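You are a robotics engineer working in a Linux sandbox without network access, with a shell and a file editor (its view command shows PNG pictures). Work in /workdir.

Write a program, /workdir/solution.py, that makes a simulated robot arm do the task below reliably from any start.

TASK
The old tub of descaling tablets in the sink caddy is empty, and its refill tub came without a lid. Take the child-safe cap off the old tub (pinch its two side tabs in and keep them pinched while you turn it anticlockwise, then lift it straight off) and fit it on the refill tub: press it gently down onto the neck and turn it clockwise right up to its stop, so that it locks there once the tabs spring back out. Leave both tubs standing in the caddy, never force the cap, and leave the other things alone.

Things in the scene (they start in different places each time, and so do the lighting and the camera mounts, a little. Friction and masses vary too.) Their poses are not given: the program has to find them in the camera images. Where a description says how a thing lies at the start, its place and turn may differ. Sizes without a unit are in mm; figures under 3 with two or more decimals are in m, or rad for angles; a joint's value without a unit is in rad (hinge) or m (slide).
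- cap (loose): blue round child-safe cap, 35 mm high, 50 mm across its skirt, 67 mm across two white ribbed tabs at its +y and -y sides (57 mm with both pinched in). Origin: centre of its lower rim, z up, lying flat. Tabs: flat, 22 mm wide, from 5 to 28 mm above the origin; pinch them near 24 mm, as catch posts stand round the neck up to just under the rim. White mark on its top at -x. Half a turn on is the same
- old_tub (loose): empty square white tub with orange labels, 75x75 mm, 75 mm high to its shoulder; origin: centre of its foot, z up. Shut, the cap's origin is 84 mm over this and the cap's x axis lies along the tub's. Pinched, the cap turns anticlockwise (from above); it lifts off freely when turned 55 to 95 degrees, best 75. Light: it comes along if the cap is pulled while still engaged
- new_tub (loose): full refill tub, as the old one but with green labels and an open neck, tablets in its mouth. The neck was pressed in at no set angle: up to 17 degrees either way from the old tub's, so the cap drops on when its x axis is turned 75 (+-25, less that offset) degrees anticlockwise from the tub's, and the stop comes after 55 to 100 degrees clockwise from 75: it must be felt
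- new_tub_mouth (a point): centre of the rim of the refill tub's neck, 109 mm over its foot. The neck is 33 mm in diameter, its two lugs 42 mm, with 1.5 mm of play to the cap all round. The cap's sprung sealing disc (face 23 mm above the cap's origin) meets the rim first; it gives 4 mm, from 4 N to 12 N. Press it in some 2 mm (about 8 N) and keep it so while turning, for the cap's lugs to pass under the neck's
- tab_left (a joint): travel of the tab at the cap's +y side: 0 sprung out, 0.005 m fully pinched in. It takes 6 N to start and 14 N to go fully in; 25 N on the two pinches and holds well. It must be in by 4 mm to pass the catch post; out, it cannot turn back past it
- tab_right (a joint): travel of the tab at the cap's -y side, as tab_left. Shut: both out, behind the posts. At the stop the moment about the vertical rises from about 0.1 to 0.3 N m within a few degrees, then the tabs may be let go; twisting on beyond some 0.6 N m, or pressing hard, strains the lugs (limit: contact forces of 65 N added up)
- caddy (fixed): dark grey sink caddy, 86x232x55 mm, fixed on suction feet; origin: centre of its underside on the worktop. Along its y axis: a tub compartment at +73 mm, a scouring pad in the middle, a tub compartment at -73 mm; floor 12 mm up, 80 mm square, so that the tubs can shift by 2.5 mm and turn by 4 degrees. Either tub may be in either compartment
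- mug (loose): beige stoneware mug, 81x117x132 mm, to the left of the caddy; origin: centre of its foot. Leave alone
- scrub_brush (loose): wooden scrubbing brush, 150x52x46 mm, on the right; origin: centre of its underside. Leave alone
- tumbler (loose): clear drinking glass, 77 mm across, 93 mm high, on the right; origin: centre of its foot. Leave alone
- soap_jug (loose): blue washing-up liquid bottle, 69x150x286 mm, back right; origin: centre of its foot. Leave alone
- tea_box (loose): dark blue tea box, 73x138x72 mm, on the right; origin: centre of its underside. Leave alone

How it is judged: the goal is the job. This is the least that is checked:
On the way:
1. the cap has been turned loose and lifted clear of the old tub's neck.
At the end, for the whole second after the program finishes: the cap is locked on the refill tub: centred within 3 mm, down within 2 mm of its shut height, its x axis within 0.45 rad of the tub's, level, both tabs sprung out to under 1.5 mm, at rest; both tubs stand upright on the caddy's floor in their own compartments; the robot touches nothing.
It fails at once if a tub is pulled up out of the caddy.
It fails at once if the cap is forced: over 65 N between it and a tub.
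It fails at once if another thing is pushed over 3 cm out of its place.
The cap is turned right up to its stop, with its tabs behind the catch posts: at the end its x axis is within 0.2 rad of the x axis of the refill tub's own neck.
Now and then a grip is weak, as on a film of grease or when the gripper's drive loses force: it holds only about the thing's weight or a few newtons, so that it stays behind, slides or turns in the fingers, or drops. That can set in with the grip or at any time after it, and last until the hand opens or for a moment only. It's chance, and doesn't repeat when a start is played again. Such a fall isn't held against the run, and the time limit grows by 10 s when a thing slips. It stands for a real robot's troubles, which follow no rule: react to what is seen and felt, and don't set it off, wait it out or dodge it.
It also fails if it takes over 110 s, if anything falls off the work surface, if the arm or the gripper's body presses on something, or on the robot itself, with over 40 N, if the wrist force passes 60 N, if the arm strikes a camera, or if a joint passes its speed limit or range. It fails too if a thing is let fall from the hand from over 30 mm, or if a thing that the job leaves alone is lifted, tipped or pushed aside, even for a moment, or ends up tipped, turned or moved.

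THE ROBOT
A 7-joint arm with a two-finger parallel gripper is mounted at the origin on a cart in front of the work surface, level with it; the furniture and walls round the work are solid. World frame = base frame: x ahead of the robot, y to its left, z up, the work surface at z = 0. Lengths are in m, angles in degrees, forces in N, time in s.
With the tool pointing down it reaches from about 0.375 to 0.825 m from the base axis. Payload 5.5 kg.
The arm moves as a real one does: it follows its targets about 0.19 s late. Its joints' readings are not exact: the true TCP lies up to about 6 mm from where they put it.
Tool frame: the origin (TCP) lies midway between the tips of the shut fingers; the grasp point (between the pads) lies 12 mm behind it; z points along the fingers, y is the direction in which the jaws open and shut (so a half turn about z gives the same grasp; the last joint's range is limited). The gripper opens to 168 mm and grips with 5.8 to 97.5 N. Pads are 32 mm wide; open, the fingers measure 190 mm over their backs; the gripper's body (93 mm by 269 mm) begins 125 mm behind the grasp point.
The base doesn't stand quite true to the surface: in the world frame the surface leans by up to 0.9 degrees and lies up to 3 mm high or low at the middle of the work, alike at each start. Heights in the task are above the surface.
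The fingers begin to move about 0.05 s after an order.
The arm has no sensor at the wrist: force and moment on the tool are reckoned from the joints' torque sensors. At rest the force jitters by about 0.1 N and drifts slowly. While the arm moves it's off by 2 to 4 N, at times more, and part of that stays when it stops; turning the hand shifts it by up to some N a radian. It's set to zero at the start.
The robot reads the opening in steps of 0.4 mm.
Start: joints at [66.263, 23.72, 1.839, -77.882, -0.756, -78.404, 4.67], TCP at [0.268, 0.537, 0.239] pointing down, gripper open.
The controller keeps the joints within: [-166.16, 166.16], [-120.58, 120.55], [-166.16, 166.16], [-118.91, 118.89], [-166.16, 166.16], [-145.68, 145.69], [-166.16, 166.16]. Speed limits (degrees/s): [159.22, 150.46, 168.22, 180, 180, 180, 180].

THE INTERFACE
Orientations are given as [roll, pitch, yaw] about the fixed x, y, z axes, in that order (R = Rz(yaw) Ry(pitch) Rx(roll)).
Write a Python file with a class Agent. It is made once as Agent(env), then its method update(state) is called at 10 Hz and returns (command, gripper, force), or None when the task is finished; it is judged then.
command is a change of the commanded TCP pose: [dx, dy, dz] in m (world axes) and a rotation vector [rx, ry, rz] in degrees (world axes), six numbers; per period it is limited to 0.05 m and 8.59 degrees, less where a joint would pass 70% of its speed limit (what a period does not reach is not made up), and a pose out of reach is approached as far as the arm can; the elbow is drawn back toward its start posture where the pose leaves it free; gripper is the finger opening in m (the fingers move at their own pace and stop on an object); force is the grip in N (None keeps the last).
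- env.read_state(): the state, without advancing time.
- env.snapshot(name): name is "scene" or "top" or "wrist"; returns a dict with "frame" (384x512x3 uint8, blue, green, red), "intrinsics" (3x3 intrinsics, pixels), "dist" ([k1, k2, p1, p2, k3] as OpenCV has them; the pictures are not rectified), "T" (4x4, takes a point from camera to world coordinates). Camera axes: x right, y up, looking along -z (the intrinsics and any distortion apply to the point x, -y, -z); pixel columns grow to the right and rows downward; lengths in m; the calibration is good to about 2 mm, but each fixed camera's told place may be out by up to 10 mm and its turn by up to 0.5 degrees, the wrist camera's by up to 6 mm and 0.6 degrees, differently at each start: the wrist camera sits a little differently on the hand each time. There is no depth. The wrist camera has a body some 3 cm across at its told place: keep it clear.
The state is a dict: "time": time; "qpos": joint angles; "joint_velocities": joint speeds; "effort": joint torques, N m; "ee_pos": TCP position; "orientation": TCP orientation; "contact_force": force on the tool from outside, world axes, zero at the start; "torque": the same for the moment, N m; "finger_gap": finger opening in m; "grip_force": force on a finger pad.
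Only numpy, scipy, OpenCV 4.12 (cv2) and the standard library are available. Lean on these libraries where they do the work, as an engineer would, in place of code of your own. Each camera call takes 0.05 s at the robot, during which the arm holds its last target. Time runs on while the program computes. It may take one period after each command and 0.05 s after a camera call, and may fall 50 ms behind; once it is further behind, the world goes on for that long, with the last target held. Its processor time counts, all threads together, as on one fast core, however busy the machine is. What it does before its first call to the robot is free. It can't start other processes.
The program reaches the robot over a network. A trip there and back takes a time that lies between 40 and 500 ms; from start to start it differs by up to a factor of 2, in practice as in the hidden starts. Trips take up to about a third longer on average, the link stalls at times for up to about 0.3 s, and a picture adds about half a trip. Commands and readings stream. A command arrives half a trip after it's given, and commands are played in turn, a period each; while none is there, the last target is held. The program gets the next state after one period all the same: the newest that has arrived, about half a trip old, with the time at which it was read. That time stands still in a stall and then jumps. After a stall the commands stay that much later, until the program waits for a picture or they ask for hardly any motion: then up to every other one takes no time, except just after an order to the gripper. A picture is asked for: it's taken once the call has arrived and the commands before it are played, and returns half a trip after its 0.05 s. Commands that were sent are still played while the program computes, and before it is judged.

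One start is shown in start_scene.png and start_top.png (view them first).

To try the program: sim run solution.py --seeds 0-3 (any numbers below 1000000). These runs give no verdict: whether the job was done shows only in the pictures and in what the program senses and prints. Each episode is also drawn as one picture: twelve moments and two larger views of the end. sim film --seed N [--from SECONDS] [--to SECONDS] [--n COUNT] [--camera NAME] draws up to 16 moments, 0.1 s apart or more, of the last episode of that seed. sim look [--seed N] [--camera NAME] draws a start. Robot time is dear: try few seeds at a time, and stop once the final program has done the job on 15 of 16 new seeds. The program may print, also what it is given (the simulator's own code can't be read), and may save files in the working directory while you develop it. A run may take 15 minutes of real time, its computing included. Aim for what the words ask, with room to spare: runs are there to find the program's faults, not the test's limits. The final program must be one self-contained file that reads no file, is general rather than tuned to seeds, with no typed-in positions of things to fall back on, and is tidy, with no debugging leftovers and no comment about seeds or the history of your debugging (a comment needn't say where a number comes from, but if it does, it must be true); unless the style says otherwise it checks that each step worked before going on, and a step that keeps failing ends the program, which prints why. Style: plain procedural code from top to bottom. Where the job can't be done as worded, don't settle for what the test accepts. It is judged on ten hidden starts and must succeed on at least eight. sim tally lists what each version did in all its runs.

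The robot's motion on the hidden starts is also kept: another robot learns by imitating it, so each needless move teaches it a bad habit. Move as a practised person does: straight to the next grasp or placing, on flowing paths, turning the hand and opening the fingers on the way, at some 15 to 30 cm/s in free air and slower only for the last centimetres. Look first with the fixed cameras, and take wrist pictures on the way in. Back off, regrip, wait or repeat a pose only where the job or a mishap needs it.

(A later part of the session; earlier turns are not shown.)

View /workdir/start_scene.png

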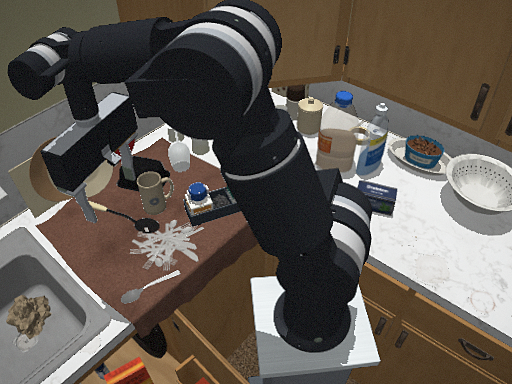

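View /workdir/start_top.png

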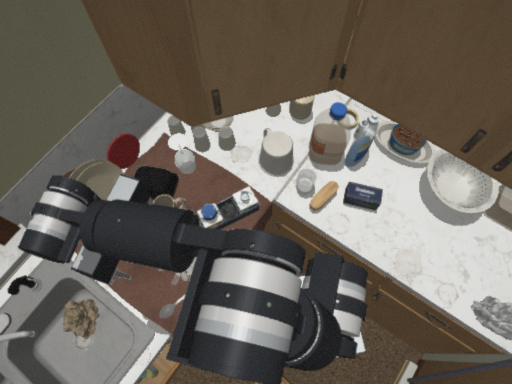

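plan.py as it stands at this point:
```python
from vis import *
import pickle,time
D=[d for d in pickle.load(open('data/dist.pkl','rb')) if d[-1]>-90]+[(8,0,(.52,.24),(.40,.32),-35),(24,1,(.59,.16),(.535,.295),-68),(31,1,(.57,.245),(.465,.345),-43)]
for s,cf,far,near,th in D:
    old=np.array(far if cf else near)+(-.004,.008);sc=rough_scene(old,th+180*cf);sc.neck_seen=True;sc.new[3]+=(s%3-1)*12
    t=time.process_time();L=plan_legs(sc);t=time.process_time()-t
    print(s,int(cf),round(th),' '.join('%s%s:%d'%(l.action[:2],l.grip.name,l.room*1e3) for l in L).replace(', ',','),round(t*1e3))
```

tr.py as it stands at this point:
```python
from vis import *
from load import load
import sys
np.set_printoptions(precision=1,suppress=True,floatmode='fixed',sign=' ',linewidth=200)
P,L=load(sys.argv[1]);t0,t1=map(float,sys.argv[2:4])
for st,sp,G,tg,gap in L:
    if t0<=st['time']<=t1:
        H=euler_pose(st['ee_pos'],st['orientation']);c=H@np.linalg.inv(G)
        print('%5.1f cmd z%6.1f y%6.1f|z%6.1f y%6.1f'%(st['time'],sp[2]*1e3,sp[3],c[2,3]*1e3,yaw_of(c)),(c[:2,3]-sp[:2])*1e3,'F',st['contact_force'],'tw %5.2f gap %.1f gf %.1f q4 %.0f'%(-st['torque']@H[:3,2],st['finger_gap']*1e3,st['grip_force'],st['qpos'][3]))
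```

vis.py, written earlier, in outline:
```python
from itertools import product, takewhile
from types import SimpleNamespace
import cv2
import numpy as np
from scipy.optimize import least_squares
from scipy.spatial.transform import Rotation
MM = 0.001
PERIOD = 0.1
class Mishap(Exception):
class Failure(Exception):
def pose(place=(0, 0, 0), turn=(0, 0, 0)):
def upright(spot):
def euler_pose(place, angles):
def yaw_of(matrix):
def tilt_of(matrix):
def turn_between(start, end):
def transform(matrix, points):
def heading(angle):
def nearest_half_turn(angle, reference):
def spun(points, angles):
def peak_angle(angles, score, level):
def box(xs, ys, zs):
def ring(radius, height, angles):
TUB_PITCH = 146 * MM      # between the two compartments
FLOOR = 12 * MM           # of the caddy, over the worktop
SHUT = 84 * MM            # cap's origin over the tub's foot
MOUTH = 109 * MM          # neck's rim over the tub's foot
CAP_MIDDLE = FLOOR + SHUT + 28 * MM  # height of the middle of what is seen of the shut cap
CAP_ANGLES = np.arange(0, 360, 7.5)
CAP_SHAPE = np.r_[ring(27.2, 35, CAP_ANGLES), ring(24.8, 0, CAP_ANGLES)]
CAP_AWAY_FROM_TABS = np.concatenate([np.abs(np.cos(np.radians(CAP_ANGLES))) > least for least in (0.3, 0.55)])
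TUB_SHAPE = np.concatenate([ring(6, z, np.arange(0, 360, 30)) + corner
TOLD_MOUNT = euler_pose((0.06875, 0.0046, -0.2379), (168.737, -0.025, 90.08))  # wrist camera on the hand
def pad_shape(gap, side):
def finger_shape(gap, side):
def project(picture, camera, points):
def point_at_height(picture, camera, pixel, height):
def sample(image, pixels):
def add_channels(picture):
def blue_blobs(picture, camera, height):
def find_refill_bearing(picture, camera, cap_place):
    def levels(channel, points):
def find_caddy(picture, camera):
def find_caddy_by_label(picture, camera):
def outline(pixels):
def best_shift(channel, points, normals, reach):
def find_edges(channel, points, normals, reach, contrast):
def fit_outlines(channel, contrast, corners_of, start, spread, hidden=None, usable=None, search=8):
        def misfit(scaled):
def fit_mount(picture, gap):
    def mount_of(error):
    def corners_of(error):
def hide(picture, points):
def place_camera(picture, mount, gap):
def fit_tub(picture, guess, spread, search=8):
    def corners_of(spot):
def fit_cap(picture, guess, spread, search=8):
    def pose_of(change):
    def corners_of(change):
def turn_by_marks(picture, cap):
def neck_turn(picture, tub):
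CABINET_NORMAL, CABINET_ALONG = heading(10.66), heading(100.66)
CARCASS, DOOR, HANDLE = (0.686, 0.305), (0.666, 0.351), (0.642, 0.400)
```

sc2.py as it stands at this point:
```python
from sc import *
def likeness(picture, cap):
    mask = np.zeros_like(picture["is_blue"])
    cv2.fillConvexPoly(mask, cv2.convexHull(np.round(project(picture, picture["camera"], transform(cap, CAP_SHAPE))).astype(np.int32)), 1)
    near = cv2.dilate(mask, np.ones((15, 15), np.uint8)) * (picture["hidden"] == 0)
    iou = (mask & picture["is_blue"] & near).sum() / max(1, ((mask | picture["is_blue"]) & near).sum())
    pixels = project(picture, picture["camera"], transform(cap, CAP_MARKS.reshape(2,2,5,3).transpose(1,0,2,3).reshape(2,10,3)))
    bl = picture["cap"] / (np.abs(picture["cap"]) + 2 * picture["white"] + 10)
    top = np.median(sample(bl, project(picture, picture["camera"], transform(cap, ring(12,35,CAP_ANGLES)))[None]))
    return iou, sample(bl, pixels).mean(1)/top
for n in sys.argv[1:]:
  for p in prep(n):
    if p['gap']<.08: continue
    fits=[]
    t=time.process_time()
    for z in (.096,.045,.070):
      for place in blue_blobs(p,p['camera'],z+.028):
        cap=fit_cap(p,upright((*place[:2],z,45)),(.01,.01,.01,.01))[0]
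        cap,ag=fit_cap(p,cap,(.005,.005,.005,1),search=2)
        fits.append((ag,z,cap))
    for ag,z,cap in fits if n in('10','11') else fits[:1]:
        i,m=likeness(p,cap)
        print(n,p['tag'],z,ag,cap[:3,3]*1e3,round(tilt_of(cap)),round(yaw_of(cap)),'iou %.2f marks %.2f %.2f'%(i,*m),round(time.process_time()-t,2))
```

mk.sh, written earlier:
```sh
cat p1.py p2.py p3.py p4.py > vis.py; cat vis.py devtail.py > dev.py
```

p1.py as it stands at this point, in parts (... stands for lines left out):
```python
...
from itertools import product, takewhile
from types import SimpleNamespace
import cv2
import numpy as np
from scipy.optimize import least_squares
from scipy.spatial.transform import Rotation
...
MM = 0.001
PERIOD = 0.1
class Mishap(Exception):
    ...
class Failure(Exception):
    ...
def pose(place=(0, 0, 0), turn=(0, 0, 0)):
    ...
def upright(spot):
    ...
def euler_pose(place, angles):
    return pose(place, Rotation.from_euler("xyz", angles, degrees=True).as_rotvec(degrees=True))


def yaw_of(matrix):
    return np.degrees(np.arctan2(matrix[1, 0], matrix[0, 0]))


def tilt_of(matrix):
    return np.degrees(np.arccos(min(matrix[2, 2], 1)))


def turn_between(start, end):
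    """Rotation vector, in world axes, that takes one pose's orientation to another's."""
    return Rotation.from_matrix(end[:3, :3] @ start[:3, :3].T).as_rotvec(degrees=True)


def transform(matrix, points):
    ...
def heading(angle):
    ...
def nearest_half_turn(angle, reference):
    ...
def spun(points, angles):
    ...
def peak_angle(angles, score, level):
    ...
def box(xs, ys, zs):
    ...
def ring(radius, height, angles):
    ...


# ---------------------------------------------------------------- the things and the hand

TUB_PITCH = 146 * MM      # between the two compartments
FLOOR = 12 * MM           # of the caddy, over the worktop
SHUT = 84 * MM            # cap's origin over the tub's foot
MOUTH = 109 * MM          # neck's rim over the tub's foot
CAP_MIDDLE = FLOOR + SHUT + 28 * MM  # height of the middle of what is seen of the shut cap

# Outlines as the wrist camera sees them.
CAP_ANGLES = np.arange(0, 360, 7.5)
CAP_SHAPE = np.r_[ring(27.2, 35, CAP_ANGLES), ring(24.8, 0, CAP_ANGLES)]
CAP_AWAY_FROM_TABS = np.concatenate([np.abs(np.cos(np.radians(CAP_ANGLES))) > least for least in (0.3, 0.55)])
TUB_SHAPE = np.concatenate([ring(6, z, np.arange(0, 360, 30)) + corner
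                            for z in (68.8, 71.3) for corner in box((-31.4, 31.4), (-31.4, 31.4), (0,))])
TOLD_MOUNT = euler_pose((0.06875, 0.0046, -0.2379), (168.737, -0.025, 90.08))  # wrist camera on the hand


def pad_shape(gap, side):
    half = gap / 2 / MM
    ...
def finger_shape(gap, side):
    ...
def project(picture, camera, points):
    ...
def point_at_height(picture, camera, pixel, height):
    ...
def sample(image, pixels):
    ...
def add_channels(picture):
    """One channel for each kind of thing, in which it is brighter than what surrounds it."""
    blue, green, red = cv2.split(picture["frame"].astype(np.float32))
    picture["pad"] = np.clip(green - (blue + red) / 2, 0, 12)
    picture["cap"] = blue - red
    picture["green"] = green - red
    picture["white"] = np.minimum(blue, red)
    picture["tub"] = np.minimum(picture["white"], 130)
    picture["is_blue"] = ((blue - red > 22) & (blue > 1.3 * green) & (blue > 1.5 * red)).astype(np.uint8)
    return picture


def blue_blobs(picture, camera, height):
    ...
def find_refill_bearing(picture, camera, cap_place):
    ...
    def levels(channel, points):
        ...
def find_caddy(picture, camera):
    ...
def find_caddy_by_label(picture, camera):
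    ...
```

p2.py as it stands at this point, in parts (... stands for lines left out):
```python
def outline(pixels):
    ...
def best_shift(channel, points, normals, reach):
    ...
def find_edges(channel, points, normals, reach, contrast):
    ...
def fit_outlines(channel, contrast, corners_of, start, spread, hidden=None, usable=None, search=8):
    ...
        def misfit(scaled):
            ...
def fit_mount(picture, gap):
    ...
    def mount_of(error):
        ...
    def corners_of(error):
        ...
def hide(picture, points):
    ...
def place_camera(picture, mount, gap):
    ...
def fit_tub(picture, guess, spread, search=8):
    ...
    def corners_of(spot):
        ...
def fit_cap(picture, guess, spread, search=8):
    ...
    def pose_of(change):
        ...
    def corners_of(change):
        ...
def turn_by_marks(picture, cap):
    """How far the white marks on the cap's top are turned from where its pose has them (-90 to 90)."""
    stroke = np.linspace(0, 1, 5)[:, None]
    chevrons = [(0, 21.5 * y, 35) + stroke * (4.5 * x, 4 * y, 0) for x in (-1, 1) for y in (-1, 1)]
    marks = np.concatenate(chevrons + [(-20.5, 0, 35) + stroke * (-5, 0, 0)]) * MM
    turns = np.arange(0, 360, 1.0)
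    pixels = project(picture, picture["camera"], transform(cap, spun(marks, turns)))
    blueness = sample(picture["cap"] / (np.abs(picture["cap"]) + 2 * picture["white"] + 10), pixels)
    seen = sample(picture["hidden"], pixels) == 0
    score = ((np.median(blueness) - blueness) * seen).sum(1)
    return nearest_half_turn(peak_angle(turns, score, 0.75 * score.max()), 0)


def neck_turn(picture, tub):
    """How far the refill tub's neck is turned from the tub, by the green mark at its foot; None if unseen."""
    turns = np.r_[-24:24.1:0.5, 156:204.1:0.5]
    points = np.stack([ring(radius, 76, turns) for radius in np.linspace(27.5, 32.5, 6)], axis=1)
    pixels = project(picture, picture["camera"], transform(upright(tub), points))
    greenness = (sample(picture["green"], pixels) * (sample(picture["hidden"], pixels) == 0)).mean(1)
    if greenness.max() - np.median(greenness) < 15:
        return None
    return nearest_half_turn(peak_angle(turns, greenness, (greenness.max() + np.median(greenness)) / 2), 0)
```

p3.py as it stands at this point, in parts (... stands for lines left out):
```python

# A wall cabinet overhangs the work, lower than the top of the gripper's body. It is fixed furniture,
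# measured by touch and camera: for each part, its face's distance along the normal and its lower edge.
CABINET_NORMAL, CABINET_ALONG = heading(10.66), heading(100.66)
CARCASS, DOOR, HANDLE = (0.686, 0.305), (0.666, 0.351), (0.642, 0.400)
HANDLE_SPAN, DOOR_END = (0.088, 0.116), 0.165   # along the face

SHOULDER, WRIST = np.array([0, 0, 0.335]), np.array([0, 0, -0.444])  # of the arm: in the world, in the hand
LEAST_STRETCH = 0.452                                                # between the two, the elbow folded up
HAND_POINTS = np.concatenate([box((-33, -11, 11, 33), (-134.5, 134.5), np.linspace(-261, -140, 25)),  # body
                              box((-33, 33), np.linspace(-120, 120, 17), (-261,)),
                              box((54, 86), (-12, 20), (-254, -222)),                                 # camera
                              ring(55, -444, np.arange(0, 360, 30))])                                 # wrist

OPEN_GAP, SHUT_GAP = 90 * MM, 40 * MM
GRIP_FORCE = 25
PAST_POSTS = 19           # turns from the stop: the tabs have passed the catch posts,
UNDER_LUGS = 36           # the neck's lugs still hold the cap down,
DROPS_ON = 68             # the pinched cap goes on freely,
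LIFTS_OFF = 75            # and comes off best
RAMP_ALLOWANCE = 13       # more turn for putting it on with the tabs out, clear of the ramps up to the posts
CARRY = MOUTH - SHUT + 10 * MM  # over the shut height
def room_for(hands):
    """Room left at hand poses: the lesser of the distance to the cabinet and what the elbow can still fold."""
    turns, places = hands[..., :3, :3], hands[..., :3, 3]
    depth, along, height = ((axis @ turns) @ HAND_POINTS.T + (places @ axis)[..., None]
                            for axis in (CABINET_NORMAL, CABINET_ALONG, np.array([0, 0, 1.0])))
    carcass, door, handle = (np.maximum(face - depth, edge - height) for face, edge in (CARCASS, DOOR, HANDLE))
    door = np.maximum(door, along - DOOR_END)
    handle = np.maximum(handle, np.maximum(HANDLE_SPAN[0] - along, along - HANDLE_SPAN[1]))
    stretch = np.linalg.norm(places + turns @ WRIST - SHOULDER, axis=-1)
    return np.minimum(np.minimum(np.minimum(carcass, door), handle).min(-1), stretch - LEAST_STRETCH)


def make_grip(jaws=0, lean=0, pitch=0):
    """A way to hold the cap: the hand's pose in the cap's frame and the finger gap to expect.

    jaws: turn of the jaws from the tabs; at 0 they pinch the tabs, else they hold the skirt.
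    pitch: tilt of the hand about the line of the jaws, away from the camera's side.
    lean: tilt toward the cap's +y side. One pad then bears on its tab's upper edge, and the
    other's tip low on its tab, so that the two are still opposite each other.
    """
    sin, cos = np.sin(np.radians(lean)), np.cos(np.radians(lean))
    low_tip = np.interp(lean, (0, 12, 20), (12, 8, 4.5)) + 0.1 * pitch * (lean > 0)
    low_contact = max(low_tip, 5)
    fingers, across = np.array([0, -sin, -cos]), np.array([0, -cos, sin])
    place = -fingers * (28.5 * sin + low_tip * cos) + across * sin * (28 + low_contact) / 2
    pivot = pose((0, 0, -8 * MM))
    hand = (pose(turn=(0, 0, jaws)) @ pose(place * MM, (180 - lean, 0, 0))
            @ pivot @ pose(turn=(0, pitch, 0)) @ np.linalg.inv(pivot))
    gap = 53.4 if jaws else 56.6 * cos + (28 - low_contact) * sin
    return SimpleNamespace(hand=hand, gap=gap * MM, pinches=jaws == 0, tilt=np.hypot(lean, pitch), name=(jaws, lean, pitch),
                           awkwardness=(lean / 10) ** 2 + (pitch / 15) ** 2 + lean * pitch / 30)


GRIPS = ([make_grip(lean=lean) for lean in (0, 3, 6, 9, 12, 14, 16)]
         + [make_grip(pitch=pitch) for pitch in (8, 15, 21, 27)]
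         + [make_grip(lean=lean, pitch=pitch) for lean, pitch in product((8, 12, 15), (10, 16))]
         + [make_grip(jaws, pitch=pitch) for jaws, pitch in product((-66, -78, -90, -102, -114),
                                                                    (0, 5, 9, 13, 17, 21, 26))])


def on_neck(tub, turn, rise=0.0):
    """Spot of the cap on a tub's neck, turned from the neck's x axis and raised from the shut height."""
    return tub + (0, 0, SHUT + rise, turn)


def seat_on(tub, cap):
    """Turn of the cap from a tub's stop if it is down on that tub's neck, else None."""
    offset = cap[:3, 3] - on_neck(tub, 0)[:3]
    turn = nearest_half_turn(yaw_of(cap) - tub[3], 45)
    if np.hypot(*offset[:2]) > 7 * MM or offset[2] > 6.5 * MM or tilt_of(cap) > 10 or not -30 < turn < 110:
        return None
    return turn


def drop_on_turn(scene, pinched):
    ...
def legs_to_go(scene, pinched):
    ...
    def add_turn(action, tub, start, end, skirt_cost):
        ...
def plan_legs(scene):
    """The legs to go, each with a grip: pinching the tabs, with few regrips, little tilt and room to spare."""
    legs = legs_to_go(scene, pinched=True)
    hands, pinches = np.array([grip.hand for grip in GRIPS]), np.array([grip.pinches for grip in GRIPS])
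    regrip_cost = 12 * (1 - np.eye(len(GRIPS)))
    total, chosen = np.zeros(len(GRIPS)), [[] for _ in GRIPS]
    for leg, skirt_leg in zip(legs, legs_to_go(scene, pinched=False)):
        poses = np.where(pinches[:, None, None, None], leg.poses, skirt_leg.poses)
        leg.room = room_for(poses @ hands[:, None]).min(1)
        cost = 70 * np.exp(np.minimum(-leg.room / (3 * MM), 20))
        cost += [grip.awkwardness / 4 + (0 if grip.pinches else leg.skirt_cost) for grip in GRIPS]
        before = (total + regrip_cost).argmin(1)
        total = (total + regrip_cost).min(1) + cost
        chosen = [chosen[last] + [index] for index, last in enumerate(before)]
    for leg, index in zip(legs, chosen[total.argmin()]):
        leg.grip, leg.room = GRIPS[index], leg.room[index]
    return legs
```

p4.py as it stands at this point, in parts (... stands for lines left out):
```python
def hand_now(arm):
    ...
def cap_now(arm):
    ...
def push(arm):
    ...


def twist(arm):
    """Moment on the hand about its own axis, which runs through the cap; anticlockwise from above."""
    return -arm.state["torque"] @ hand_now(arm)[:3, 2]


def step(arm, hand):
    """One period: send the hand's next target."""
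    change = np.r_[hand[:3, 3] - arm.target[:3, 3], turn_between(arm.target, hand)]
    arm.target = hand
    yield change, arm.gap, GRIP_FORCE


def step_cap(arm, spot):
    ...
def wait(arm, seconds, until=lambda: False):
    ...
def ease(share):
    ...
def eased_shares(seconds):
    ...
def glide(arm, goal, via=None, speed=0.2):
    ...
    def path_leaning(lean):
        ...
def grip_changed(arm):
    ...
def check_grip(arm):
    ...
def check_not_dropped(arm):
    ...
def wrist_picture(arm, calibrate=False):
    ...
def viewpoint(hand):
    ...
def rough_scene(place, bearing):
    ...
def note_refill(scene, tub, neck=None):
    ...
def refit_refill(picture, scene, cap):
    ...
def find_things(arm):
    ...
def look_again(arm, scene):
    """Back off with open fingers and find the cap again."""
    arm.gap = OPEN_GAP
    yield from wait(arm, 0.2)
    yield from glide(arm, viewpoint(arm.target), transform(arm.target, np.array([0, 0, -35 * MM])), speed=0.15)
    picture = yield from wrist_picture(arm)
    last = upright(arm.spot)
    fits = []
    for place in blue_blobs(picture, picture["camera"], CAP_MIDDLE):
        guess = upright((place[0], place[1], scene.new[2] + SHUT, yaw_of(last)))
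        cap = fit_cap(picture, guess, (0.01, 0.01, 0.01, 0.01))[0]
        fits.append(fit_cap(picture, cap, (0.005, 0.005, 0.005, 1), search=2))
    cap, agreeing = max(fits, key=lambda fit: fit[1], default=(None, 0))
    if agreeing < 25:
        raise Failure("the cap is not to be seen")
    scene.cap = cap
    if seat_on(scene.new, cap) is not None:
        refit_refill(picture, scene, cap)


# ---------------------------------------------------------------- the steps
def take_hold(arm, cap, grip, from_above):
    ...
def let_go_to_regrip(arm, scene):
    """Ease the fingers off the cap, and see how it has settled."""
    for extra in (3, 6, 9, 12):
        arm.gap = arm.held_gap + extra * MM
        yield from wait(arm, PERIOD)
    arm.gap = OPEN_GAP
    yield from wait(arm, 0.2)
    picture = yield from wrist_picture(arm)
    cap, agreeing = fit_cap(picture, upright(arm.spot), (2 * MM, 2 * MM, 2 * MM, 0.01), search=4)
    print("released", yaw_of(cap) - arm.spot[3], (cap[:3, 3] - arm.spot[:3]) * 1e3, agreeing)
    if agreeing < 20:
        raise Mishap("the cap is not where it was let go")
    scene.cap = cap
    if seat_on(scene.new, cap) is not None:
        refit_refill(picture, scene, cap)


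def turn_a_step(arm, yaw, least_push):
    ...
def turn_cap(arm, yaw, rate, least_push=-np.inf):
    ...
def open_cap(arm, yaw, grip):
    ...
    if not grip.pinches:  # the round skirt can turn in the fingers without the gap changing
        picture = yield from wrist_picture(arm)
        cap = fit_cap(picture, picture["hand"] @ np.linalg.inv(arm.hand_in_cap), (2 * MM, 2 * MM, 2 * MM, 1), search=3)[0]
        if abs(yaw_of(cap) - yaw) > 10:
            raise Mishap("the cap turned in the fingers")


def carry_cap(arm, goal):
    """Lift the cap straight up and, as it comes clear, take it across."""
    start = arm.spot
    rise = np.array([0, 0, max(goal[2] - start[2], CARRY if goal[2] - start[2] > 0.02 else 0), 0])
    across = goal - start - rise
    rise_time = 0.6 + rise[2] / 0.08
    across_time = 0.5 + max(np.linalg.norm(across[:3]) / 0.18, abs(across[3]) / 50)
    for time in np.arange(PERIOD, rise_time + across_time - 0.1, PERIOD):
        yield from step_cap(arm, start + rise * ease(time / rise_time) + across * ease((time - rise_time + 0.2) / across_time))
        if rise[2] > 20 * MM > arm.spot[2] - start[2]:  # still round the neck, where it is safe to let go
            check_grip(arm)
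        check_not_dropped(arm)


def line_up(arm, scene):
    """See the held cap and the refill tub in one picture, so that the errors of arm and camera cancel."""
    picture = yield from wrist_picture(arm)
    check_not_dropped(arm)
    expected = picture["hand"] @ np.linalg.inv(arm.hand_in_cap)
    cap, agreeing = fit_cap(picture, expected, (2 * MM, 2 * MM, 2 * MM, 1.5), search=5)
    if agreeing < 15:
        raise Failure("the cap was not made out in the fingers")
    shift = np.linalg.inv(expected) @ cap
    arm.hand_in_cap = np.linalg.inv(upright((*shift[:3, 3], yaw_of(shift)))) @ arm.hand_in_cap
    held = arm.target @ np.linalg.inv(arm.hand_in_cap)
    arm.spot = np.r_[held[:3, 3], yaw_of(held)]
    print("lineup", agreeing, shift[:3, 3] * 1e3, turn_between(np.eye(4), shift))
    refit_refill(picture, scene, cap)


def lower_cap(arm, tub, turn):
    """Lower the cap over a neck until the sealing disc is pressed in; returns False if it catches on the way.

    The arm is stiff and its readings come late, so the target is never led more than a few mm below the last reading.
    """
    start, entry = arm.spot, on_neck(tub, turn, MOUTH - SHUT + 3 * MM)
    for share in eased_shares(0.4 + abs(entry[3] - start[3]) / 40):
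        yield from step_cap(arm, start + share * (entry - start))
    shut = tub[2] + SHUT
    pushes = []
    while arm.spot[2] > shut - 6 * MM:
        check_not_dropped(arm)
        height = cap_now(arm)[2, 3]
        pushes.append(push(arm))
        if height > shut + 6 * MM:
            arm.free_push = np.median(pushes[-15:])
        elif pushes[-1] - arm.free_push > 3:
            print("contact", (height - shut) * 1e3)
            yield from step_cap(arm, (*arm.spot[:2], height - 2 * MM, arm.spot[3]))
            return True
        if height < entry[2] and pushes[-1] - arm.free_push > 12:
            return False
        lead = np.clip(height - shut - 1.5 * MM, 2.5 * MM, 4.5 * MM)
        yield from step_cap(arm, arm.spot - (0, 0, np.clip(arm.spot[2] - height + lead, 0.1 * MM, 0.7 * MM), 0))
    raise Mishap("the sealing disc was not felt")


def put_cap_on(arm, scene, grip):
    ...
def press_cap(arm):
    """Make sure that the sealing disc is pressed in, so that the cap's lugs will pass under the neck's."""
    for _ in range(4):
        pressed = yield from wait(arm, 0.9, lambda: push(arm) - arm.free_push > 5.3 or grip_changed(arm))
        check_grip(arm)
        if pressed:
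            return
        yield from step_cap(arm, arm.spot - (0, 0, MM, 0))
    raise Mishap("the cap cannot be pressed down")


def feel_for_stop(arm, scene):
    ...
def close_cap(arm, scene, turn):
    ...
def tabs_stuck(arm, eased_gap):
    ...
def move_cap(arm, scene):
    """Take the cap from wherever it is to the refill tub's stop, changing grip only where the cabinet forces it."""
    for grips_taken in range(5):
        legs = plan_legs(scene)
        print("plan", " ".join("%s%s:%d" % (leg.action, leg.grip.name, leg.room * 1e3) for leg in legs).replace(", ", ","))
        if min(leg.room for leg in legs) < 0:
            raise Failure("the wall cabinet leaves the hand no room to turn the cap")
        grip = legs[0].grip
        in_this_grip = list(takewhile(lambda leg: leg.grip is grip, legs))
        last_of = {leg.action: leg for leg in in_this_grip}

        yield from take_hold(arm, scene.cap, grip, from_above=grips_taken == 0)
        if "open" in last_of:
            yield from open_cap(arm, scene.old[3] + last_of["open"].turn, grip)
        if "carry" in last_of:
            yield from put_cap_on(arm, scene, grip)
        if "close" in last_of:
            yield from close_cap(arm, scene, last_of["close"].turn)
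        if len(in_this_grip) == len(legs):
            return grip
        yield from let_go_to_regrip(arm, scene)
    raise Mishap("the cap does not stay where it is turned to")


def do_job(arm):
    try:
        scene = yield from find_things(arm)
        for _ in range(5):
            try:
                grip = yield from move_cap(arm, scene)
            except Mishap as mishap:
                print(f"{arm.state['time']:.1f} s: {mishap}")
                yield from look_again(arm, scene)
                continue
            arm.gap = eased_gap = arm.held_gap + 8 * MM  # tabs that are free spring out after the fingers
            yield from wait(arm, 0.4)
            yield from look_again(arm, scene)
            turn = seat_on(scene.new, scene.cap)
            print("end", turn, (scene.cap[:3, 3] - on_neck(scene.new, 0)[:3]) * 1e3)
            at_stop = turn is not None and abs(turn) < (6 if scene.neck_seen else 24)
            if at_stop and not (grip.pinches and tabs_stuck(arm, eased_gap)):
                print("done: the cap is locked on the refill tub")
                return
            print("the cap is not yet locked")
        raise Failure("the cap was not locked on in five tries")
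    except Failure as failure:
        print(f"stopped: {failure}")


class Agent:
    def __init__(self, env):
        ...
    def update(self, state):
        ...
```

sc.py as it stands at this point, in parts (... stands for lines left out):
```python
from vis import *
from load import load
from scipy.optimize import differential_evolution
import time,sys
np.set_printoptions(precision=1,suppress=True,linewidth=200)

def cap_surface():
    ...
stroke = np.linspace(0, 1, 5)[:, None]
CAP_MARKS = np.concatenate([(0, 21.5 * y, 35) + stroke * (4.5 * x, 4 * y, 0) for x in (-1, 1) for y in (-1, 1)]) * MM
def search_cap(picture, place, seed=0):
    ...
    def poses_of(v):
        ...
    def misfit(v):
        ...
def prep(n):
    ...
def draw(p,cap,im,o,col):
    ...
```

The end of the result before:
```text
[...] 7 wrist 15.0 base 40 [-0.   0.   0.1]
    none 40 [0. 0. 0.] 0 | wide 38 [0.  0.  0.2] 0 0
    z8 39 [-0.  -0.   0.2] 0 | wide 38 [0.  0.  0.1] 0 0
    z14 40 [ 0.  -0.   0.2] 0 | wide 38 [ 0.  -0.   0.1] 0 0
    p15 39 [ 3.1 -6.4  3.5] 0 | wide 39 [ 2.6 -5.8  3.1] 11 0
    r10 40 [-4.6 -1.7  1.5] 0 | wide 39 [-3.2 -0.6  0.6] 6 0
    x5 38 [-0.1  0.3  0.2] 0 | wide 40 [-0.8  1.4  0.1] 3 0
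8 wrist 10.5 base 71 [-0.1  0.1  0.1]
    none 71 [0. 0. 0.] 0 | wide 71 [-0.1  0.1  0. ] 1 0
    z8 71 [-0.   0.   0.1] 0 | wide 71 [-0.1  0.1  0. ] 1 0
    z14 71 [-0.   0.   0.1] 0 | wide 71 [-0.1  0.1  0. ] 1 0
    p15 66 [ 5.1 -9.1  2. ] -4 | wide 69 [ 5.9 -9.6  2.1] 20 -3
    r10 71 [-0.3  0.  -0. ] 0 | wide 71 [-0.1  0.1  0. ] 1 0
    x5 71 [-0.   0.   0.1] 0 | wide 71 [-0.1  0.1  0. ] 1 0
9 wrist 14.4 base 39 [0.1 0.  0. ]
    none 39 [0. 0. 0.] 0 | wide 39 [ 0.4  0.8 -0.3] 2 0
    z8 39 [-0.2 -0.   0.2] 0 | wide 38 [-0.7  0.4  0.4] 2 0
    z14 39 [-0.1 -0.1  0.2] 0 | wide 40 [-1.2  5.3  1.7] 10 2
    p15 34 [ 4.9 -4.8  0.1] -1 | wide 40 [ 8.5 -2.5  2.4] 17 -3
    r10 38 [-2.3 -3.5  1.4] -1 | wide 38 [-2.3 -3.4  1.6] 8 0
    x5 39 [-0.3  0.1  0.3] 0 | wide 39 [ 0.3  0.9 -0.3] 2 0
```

```bash
cd /workdir && cat > rs.py <<'E'
from sc import *
for n in range(1,12):
  P,L=load(str(n));r=[]
  for p in prep(str(n)):
    t=float(p['tag'].split()[1]);T=[l for l in L if l[0]['time']<t-.3][-1][3]
    r.append((np.linalg.norm((p['hand']-T)[:3,3])*1e3,np.linalg.norm(turn_between(T,p['hand']))))
  print(n,np.array(r).T)
E
python3 rs.py
python3 - <<'E'
def edit(f,pairs):
    s=open(f).read()
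    for a,b in pairs:
        assert s.count(a)==1,(s.count(a),a)
        s=s.replace(a,b)
    open(f,'w').write(s)
edit('/workdir/p1.py',[
('''MOUTH = 109 * MM          # neck's rim over the tub's foot
''','''MOUTH = 109 * MM          # neck's rim over the tub's foot
SHOULDER_TOP = 75 * MM    # over the tub's foot
CADDY_RIM = 43 * MM       # over the tub's foot
'''),
('''TUB_SHAPE = np''','''CAP_CHEVRONS = np.array([np.concatenate([np.linspace((0, 21.5 * y, 35), (4.5 * x, 25.5 * y, 35), 5) for x in (-1, 1)])
                         for y in (-1, 1)]) * MM
CAP_MARKS = np.r_[np.concatenate(CAP_CHEVRONS), np.linspace((-20.5, 0, 35), (-25.5, 0, 35), 5) * MM]
TUB_SHAPE = np'''),
('''    picture["green"] = green - red
''','''    picture["blueness"] = (blue - red) / (np.abs(blue - red) + 2 * np.minimum(blue, red) + 10)
    picture["green"] = green - red
'''),
])
edit('/workdir/p2.py',[
('''    stroke = np.linspace(0, 1, 5)[:, None]
    chevrons = [(0, 21.5 * y, 35) + stroke * (4.5 * x, 4 * y, 0) for x in (-1, 1) for y in (-1, 1)]
    marks = np.concatenate(chevrons + [(-20.5, 0, 35) + stroke * (-5, 0, 0)]) * MM
''',''),
("spun(marks, turns)","spun(CAP_MARKS, turns)"),
('''sample(picture["cap"] / (np.abs(picture["cap"]) + 2 * picture["white"] + 10), pixels)''','''sample(picture["blueness"], pixels)'''),
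('''def neck_turn(''','''def marks_agree(picture, cap):
    """Whether the picture has blue in the middle of the cap's top and a white chevron by each tab."""
    middle, chevrons = (sample(picture["blueness"], project(picture, picture["camera"], transform(cap, points)))
                        for points in (ring(12, 35, CAP_ANGLES)[None], CAP_CHEVRONS))
    return np.median(middle) > 0.1 and chevrons.mean(1).max() < 0.55 * np.median(middle)


def find_level_cap(picture, tub):
    """Pose of the cap if it lies level on a neck or in the caddy, where this tub stands; else None."""
    for height in tub[2] + SHUT + np.array([0, 20, -50, -25]) * MM:
        for place in blue_blobs(picture, picture["camera"], height + 28 * MM):
            cap = fit_cap(picture, upright((*place[:2], height, tub[3] + 45)), (0.01, 0.01, 0.01, 0.01))[0]
            cap, agreeing = fit_cap(picture, cap, (0.005, 0.005, 0.005, 1), search=2)
            if agreeing >= 25 and marks_agree(picture, cap):
                return cap
    return None


def neck_turn('''),
])
edit('/workdir/p3.py',[
("def make_grip(jaws=0, lean=0, pitch=0):","def make_grip(jaws, lean, pitch, lowest):"),
('''    other's tip low on its tab, so that the two are still opposite each other.
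''','''    other's tip low on its tab, so that the two are still opposite each other.
    lowest: the fingertips must stay this many mm over the cap's rim.
'''),
('''    low_tip = np.interp(lean, (0, 12, 20), (12, 8, 4.5)) + 0.1 * pitch * (lean > 0)
''','''    low_tip = max(np.interp(lean, (0, 12, 20), (12, 8, 4.5)) + 0.1 * pitch * (lean > 0), lowest)
'''),
('''    low_contact = max(low_tip, 5)
''',''),
('''sin * (28 + low_contact) / 2''','''sin * (28 + low_tip) / 2'''),
('''(28 - low_contact) * sin''','''(28 - low_tip) * sin'''),
('''GRIPS = ([make_grip(lean=lean) for lean in (0, 3, 6, 9, 12, 14, 16)]
         + [make_grip(pitch=pitch) for pitch in (8, 15, 21, 27)]
         + [make_grip(lean=lean, pitch=pitch) for lean, pitch in product((8, 12, 15), (10, 16))]
         + [make_grip(jaws, pitch=pitch) for jaws, pitch in product((-66, -78, -90, -102, -114),
                                                                    (0, 5, 9, 13, 17, 21, 26))])
''','''def make_grips(lowest):
    angles = [*product([0], (0, 3, 6, 9, 12, 14, 16), [0]),
              *product([0], [0], (8, 15, 21, 27)),
              *product([0], (8, 12, 15), (10, 16)),
              *product((-66, -78, -90, -102, -114), [0], (0, 5, 9, 13, 17, 21, 26))]
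    return [make_grip(*entry, lowest) for entry in angles]


def finger_room(hands, scene):
    """Distance that the fingertips keep from the two tubs while they close at each of the hand poses."""
    tips = box((-17, 0, 17), (-58, -43, -28, 28, 43, 58), (0, -25))
    rooms = []
    for tub in (scene.old, np.r_[scene.new[:3], scene.new_body_yaw]):
        points = np.array([transform(np.linalg.inv(upright(tub)) @ hand, tips) for hand in hands])
        rooms.append(np.maximum(np.abs(points[..., :2]).max(-1) - 37.5 * MM, points[..., 2] - SHOULDER_TOP).min(1))
    return np.minimum(*rooms)
'''),
('''    hands, pinches = np.array([grip.hand for grip in GRIPS]), np.array([grip.pinches for grip in GRIPS])
    regrip_cost = 12 * (1 - np.eye(len(GRIPS)))
    total, chosen = np.zeros(len(GRIPS)), [[] for _ in GRIPS]
''','''    sunk = scene.new[2] + CADDY_RIM - scene.cap[2, 3]
    grips = make_grips(lowest=min(sunk / MM + 4, 21))
    hands, pinches = np.array([grip.hand for grip in grips]), np.array([grip.pinches for grip in grips])
    regrip_cost = 12 * (1 - np.eye(len(grips)))
    total, chosen = np.zeros(len(grips)), [[] for _ in grips]
'''),
('''        cost = 70''','''        if leg is legs[0] and scene.cap[2, 3] < scene.new[2] + SHOULDER_TOP:  # fallen between the tubs
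            leg.room = np.minimum(leg.room, finger_room(scene.cap @ hands, scene))
        cost = 70'''),
("leg.skirt_cost) for grip in GRIPS]","leg.skirt_cost) for grip in grips]"),
("leg.grip, leg.room = GRIPS[index]","leg.grip, leg.room = grips[index]"),
("SHOULDER, WRIST = np","ARM_SHOULDER, ARM_WRIST = np"),
("np.array([0, 0, -0.444])  # of the arm: in the world, in the hand","np.array([0, 0, -0.444])  # in the world, in the hand"),
("turns @ WRIST - SHOULDER,","turns @ ARM_WRIST - ARM_SHOULDER,"),
("LEAST_STRETCH = 0.452                                                # between","LEAST_STRETCH = 0.452  # between"),
])
s=open('/workdir/p4.py').read()
a=s.index("    picture = yield from wrist_picture(arm)\n    last = upright");b=s.index("    scene.cap = cap\n    if seat_on(scene.new, cap) is not None:\n        refit_refill(picture, scene, cap)\n\n\n# ---")
s=s[:a]+'''    picture = yield from wrist_picture(arm)
    cap = find_level_cap(picture, scene.old)
    if cap is None:
        over_middle = (scene.old + scene.new) / 2 + (0, 0, SHUT + 40 * MM, 0)
        yield from glide(arm, viewpoint(pose(over_middle[:3], (0, 0, scene.old[3])) @ pose(turn=(180, 0, 0))))
        picture = yield from wrist_picture(arm)
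        cap = find_level_cap(picture, scene.old)
    if cap is None or cap[2, 3] < scene.new[2] + CADDY_RIM - 20 * MM:
        raise Failure("the cap has fallen askew or out of the caddy, where it cannot be picked up")
'''+s[b:]
open('/workdir/p4.py','w').write(s)
edit('/workdir/p4.py',[
('''    if agreeing < 15:
        raise Failure("the cap was not made out in the fingers")
''','''    if agreeing < 15:
        print("the cap was not made out in the fingers; going by how it was taken")
        cap = expected
'''),
('''        if height < entry[2] and pushes[-1] - arm.free_push > 12:
            return False
''','''        if height < entry[2] and pushes[-1] - arm.free_push > 12:
            if height < entry[2] - 13 * MM:  # far enough round the neck to settle on it when let go
                raise Mishap("the cap jams on the neck")
            return False
'''),
('''returns False if it catches on the way.''','''returns False if it catches on the rim.'''),
('''raise Failure("the wall cabinet leaves the hand no room to turn the cap")''','''raise Failure("there is no room for the hand to take and turn the cap")'''),
])
E
sh mk.sh; python3 plan.py | head -5; grep -n "def carry_cap" -A16 p4.py
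```

```text
1 [[3.8 1.1 2. ]
 [0.1 0.1 0.2]]
2 [[3.1 1.5 3.1]
 [0.3 0.4 0.3]]
3 [[3.3 0.7 1.  1.  0.8 0.4 2.1 1.6 2.6 1.1 2.8 1. ]
 [0.3 0.1 0.1 0.1 0.  0.1 0.2 0.2 0.2 0.  0.2 0.1]]
4 [[2.4 0.7 0.8 1.7 0.3 2. ]
 [0.  0.6 0.3 0.2 0.6 0.2]]
5 [[3.9 0.3 3.1 0.6 0.3 2. ]
 [0.5 0.6 0.3 0.  0.6 0.2]]
6 [[2.8 1.  1.1 1.4 1.1 0.1 2.1]
 [0.2 0.8 0.9 0.5 0.1 0.5 0.2]]
7 [[3.6 0.6 1.6 1.3 1.7]
 [0.2 0.6 0.2 0.6 0.2]]
8 [[4.  2.1 1.8]
 [0.2 0.2 0.1]]
9 [[2.9 1.  0.8 0.7 1.6 1.7 1.5]
 [0.1 0.6 0.1 0.9 0.1 0.5 0.4]]
10 [[3.2 1.4 1.1 2.9 1.9]
 [0.1 0.3 0.7 0.7 0.4]]
11 [[3.4 0.9]
 [0.2 0.1]]
0 1 -56 op(0,0,21):26 op(-78,0,13):25 ca(-78,0,13):23 cl(0,3,0):18 cl(0,3,0):25 cl(0,3,0):25 49
1 1 -32 op(0,16,0):7 op(0,16,0):8 ca(-114,0,9):25 cl(0,0,0):62 cl(0,0,0):55 cl(0,0,0):58 46
2 1 -69 op(0,0,15):26 op(-66,0,17):28 ca(-66,0,17):24 cl(0,14,0):19 cl(0,14,0):20 cl(0,14,0):22 44
3 1 -56 op(0,0,21):11 op(-78,0,17):17 ca(-78,0,17):23 cl(0,12,0):22 cl(0,12,0):25 cl(0,12,0):25 43
4 1 -64 op(0,14,0):40 op(0,14,0):21 ca(0,14,0):19 cl(0,14,0):47 cl(0,14,0):58 cl(0,14,0):63 51
262:def carry_cap(arm, goal):
263-    """Lift the cap straight up and, as it comes clear, take it across."""
264-    start = arm.spot
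265-    rise = np.array([0, 0, max(goal[2] - start[2], CARRY if goal[2] - start[2] > 0.02 else 0), 0])
266-    across = goal - start - rise
267-    rise_time = 0.6 + rise[2] / 0.08
268-    across_time = 0.5 + max(np.linalg.norm(across[:3]) / 0.18, abs(across[3]) / 50)
269-    for time in np.arange(PERIOD, rise_time + across_time - 0.1, PERIOD):
270-        yield from step_cap(arm, start + rise * ease(time / rise_time) + across * ease((time - rise_time + 0.2) / across_time))
271-        if rise[2] > 20 * MM > arm.spot[2] - start[2]:  # still round the neck, where it is safe to let go
272-            check_grip(arm)
273-        check_not_dropped(arm)
274-
275-
276-def line_up(arm, scene):
277-    """See the held cap and the refill tub in one picture, so that the errors of arm and camera cancel."""
278-    picture = yield from wrist_picture(arm)
```

```bash
cd /workdir && cat > ed.py <<'E'
def edit(f,pairs):
    s=open(f).read()
    for a,b in pairs:
        assert s.count(a)==1,(s.count(a),a)
        s=s.replace(a,b)
    open(f,'w').write(s)
E
python3 - <<'E'
from ed import edit
edit('p2.py',[("(0.005, 0.005, 0.005, 1), search=2)","(0.005, 0.005, 0.005, 0.2), search=2)")])
edit('p3.py',[(" or tilt_of(cap) > 10 or"," or")])
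edit('p1.py',[('''def tilt_of(matrix):
    return np.degrees(np.arccos(min(matrix[2, 2], 1)))


''','')])
edit('p4.py',[
('''def step(arm, hand):''','''def disc_pressed(arm):
    return push(arm) - arm.free_push > 5.3


def step(arm, hand):'''),
('''            yield from step_cap(arm, (*arm.spot[:2], height - 2 * MM, arm.spot[3]))
''','''            yield from step_cap(arm, (*arm.spot[:2], height - 2 * MM, arm.spot[3]))
            yield from wait(arm, 0.9, lambda: disc_pressed(arm))
'''),
('''        pressed = yield from wait(arm, 0.9, lambda: push(arm) - arm.free_push > 5.3 or grip_changed(arm))
        check_grip(arm)
        if pressed:
            return
        yield from step_cap(arm, arm.spot - (0, 0, MM, 0))
''','''        check_grip(arm)
        if disc_pressed(arm):
            return
        yield from step_cap(arm, arm.spot - (0, 0, 1.3 * MM, 0))
        yield from wait(arm, 0.9, lambda: disc_pressed(arm))
'''),
('''    for _ in range(4):
        check_grip''','''    for _ in range(5):
        check_grip'''),
('''        yield from step_cap(arm, start + rise * ease(time / rise_time) + across * ease((time - rise_time + 0.2) / across_time))
''','''        risen, crossed = ease(time / rise_time), ease((time - rise_time + 0.2) / across_time)
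        yield from step_cap(arm, start + rise * risen + across * crossed)
'''),
('''        if rise[2] > 20 * MM > arm.spot[2] - start[2]:  #''','''        if rise[2] * risen < 20 * MM < rise[2]:  #'''),
])
E
sh mk.sh; cat vis.py j4.py devtail.py > probe.py; echo 1.4 > drop.txt; sim run probe.py --seeds 10; sim run dev.py --seeds 1,27
```

```text
seed 10: ran (31.26 s, 0.05 s of it while the program computed)
  peaks (forces smoothed over 0.04 s; joint_speed as a share of its limit): {'wrist_N': 8.98, 'joint_speed': 0.33}
  printed:
    log 12
    found [500.  150.4  11.6  13.2] [469.7 290.9  10.   19.6] 12.131923555579826 63 134
    plan open(0,9,0):37 open(0,9,0):23 carry(0,9,0):19 close(0,9,0):38 close(0,9,0):38 close(0,9,0):51
    gap 58.1 58.9
    9.7 s: the cap slipped out of the fingers
    plan carry(0,6,0):21 close(0,6,0):29 close(0,6,0):29 close(0,6,0):46
    14.5 s: the fingers closed without a firm grip
    plan carry(0,9,0):22 close(0,9,0):38 close(0,9,0):38 close(0,9,0):51
    19.1 s: the fingers closed without a firm grip
    plan carry(0,6,0):19 close(0,6,0):29 close(0,6,0):29 close(0,6,0):46
    23.6 s: the fingers closed without a firm grip
    plan carry(0,6,0):18 close(0,6,0):29 close(0,6,0):29 close(0,6,0):46
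    28.0 s: the fingers closed without a firm grip
    stopped: the cap was not locked on in five tries
seed 10 drawn, picture: /workdir/pics/film_25_10.png
1 run
seed 1: ran (39.15 s, 0.06 s of it while the program computed)
  peaks (forces smoothed over 0.04 s; joint_speed as a share of its limit): {'wrist_N': 9.97, 'joint_speed': 0.47}
  printed:
    log 14
    found [531.9 232.2  10.3  57.2] [408.6 310.6   9.6  53.1] 57.599416885949935 61 119
    plan open(0,16,0):8 open(0,16,0):9 carry(-114,0,9):25 close(0,0,0):57 close(0,0,0):57 close(0,0,0):59
    gap 60.3 60.4
    released 0.7296482638011526 [2.8 1.  1. ] 73
    plan carry(-114,0,9):24 close(0,0,0):57 close(0,0,0):57 close(0,0,0):59
    gap 53.8 53.4
    lineup 44 [ 0.1  1.5 -0.7] [-0.3  0.7 -0. ]
    refit 46 [ 0.7  1.  -0.  -0. ]
    contact 2.0328514267482225
    released 0.3551828890961417 [-0.3  0.7  2. ] 77
    refit 85 [ 0.   0.3 -0.1 -0. ]
    plan close(0,0,0):57 close(0,0,0):57 close(0,0,0):59
    gap 56.3 56.6
    stop -1.5 -2.6 0.15 0.16
    stop -3.0 -2.8 0.16 0.19
    refit 95 [-0.2  0.3 -0.2 -1.7]
    end -0.32954076308539015 [-0.4  0.1  0.9]
    tabs [8.  7.8 7.8]
    done: the cap is locked on the refill tub
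seed 27: ran (25.0 s)
  peaks (forces smoothed over 0.04 s; joint_speed as a share of its limit): {'wrist_N': 21.79, 'joint_speed': 0.62}
  printed:
    log 13
    found [557.4 167.3   9.9  12.4] [525.9 309.4   8.2   3.8] 12.450434168550089 62 141
    plan open(0,15,16):30 open(0,15,16):7 carry(0,15,16):6 close(0,15,16):28 close(0,15,16):52 close(0,15,16):70
    gap 59.9 59.8
    lineup 71 [-0.1  0.8  0.2] [ 0.6 -0.8  0.6]
    refit 38 [ 2.4  0.3  0.1 -0.2]
    contact 4.712319564303666
    stop -5.5 -6.0 0.17 0.36
    refit 94 [-1.3 -1.5  0.8 -2.3]
    end -0.22978960199374399 [ 0.9 -0.4 -0.5]
    tabs [5.5 5.1 5. ]
    done: the cap is locked on the refill tub
seed 1 drawn, picture: /workdir/pics/film_27_1.png
seed 27 drawn, picture: /workdir/pics/film_27_27.png
2 run
```

```bash
cd /workdir && sim film --seed 10 --from 10.5 --to 16 --n 12 --camera wrist; python3 tr.py 12 12.6 14.6 2>&1 | tail -22
```

```text
picture: /workdir/pics/part_4_10.png
 12.6 cmd z 129.0 y  87.6|z 161.9 y  63.1 [  4.5 -35.4] F [-1.1 -0.5  1.5] tw -0.19 gap 89.9 gf 0.0 q4 -98
 12.7 cmd z 129.0 y  87.6|z 154.6 y  57.3 [  5.6 -35.0] F [-0.9  0.0  1.2] tw -0.15 gap 89.9 gf 0.0 q4 -98
 12.8 cmd z 126.9 y  37.3|z 147.9 y  51.8 [-1.2  1.7] F [-0.3 -0.0  1.9] tw -0.05 gap 89.9 gf 0.0 q4 -97
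 12.9 cmd z 126.9 y  37.3|z 141.3 y  46.9 [-0.5  1.5] F [ 0.1 -0.1  2.1] tw  0.01 gap 89.9 gf 0.0 q4 -96
 13.0 cmd z 126.9 y  37.3|z 135.8 y  42.9 [-0.0  1.1] F [-0.6 -0.3  1.4] tw -0.12 gap 89.9 gf 0.0 q4 -96
 13.1 cmd z 126.9 y  37.3|z 131.8 y  40.0 [ 0.3  0.8] F [-0.7  0.8  1.7] tw -0.15 gap 89.9 gf 0.0 q4 -96
 13.2 cmd z 126.9 y  37.3|z 129.5 y  38.5 [ 0.1  1.1] F [-0.9  0.7  2.4] tw -0.15 gap 89.9 gf 0.0 q4 -95
 13.3 cmd z 126.9 y  37.3|z 128.7 y  37.8 [-0.1  1.1] F [-0.9  0.6  1.5] tw -0.13 gap 89.9 gf 0.0 q4 -95
 13.4 cmd z 126.9 y  37.3|z 128.7 y  37.4 [ 0.2  0.5] F [-0.7  0.6  1.2] tw -0.13 gap 89.9 gf 0.0 q4 -95
 13.5 cmd z 126.9 y  37.3|z 128.4 y  37.3 [ 0.4  0.6] F [-0.5  0.8  1.4] tw -0.11 gap 82.7 gf 0.0 q4 -95
 13.6 cmd z 126.9 y  37.3|z 127.9 y  37.2 [ 0.2  1.5] F [-0.9  0.7  1.4] tw -0.11 gap 62.8 gf 0.0 q4 -95
 13.7 cmd z 126.9 y  37.3|z 127.8 y  37.2 [ 0.7  1.5] F [-1.0  0.6  1.6] tw -0.17 gap 44.4 gf 0.0 q4 -95
 13.8 cmd z 126.9 y  37.3|z 127.7 y  37.2 [ 1.2  1.3] F [-0.8  0.5  1.9] tw -0.16 gap 40.4 gf 0.0 q4 -95
 13.9 cmd z 126.9 y  37.3|z 127.1 y  37.3 [ 0.8  0.8] F [-0.5  0.7  1.8] tw -0.08 gap 40.1 gf 0.0 q4 -95
 14.0 cmd z 126.9 y  37.3|z 126.4 y  37.3 [ 0.2  0.3] F [-0.2  0.6  1.6] tw -0.02 gap 40.1 gf 0.0 q4 -96
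 14.1 cmd z 126.9 y  37.3|z 126.6 y  37.3 [ 0.1  0.2] F [-0.1  0.6  1.6] tw -0.00 gap 40.1 gf 0.0 q4 -96
 14.2 cmd z 126.9 y  37.3|z 127.1 y  37.3 [ 0.1  0.2] F [-0.1  0.7  1.4] tw -0.00 gap 40.1 gf 0.0 q4 -96
 14.3 cmd z 126.9 y  37.3|z 127.4 y  37.3 [ 0.2  0.3] F [-0.5  1.1  1.1] tw -0.09 gap 40.1 gf 0.0 q4 -96
 14.4 cmd z 126.9 y  37.3|z 127.4 y  37.3 [ 0.2  0.3] F [-0.5  1.1  1.0] tw -0.09 gap 40.1 gf 0.0 q4 -96
 14.5 cmd z 126.9 y  37.3|z 127.4 y  37.3 [ 0.1  0.2] F [-0.5  1.0  0.9] tw -0.08 gap 40.1 gf 0.0 q4 -96
```

```bash
cd /workdir && sed -i 's/^from vis import \*/from vis import *\ndef tilt_of(m): return np.degrees(np.arccos(min(m[2,2],1)))/' sc.py && cat > sc2.py <<'E'
from sc import *
import vis
def iou(picture, cap):
    mask = np.zeros_like(picture["is_blue"])
    cv2.fillConvexPoly(mask, cv2.convexHull(np.round(project(picture, picture["camera"], transform(cap, CAP_SHAPE))).astype(np.int32)), 1)
    near = cv2.dilate(mask, np.ones((15, 15), np.uint8)) * (picture["hidden"] == 0)
    return (mask & picture["is_blue"] & near).sum() / max(1, ((mask | picture["is_blue"]) & near).sum())
for n in sys.argv[1:]:
  for p in prep(n)[1:4]:
    if p['gap']<.08: continue
    for z in (.096,.116,.046,.071):
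      for place in blue_blobs(p,p['camera'],z+.028):
        cap=fit_cap(p,upright((*place[:2],z,58)),(.01,.01,.01,.01))[0]
        cap,ag=fit_cap(p,cap,(.005,.005,.005,.2),search=2)
        print(n,p['tag'],z,ag,cap[:3,3]*1e3,round(tilt_of(cap)),round(yaw_of(cap)),'iou %.2f'%iou(p,cap),marks_agree(p,cap))
E
python3 sc2.py 12 11 10
```

View /workdir/pics/part_4_10.png

```text
12 wrist 11.5 0.096 23 [478.6 239.2  78.3] 0 73 iou 0.72 True
12 wrist 11.5 0.116 25 [478.  253.1 127. ] 0 36 iou 0.53 True
12 wrist 11.5 0.046 37 [481.8 225.3  39. ] 0 69 iou 0.88 True
12 wrist 11.5 0.071 35 [481.9 225.5  39.3] 0 69 iou 0.88 True
12 wrist 16.3 0.096 30 [481.8 232.3 107.1] 0 71 iou 0.64 True
12 wrist 16.3 0.116 30 [481.9 232.3 107.1] 0 72 iou 0.63 True
12 wrist 16.3 0.046 49 [481.6 226.7  42. ] 0 69 iou 0.91 True
12 wrist 16.3 0.071 49 [481.6 226.7  42. ] 0 69 iou 0.91 True
12 wrist 20.9 0.096 31 [474.8 230.1 107.6] 0 71 iou 0.62 True
12 wrist 20.9 0.116 33 [474.6 230.3 108.5] 0 72 iou 0.62 True
12 wrist 20.9 0.046 50 [480.7 226.6  42.4] 0 70 iou 0.91 True
12 wrist 20.9 0.071 50 [480.7 226.6  42.4] 0 70 iou 0.91 True
11 wrist 11.5 0.096 23 [477.7 243.   88.3] 0 71 iou 0.68 True
11 wrist 11.5 0.116 27 [478.  253.3 127. ] 0 37 iou 0.53 True
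11 wrist 11.5 0.046 36 [481.9 225.4  39.1] 0 69 iou 0.88 True
11 wrist 11.5 0.071 34 [481.8 225.5  39.5] 0 69 iou 0.88 True
10 wrist 11.4 0.096 40 [385.5 288.  113.2] 0 -38 iou 0.80 False
10 wrist 11.4 0.116 44 [385.6 287.7 113.7] 0 -39 iou 0.80 False
10 wrist 11.4 0.046 17 [382.8 308.5  46.2] 0 127 iou 0.74 False
10 wrist 11.4 0.071 23 [383.7 296.5  77.9] 0 143 iou 0.81 False
10 wrist 16.6 0.096 29 [380.8 299.9  99.4] 0 91 iou 0.85 False
10 wrist 16.6 0.116 33 [380.4 299.6 110.9] 0 89 iou 0.82 False
10 wrist 16.6 0.046 43 [382.5 300.5  72.5] 0 140 iou 0.87 False
10 wrist 16.6 0.071 32 [382.3 300.6  74.2] 0 -40 iou 0.87 False
10 wrist 21.0 0.096 34 [382.4 302.2  88.3] 0 34 iou 0.88 False
10 wrist 21.0 0.116 38 [384.6 302.  111.9] 0 -9 iou 0.86 False
10 wrist 21.0 0.046 32 [382.3 301.9  81.1] 0 -146 iou 0.86 False
10 wrist 21.0 0.071 34 [382.4 302.2  88.3] 0 35 iou 0.88 False
```

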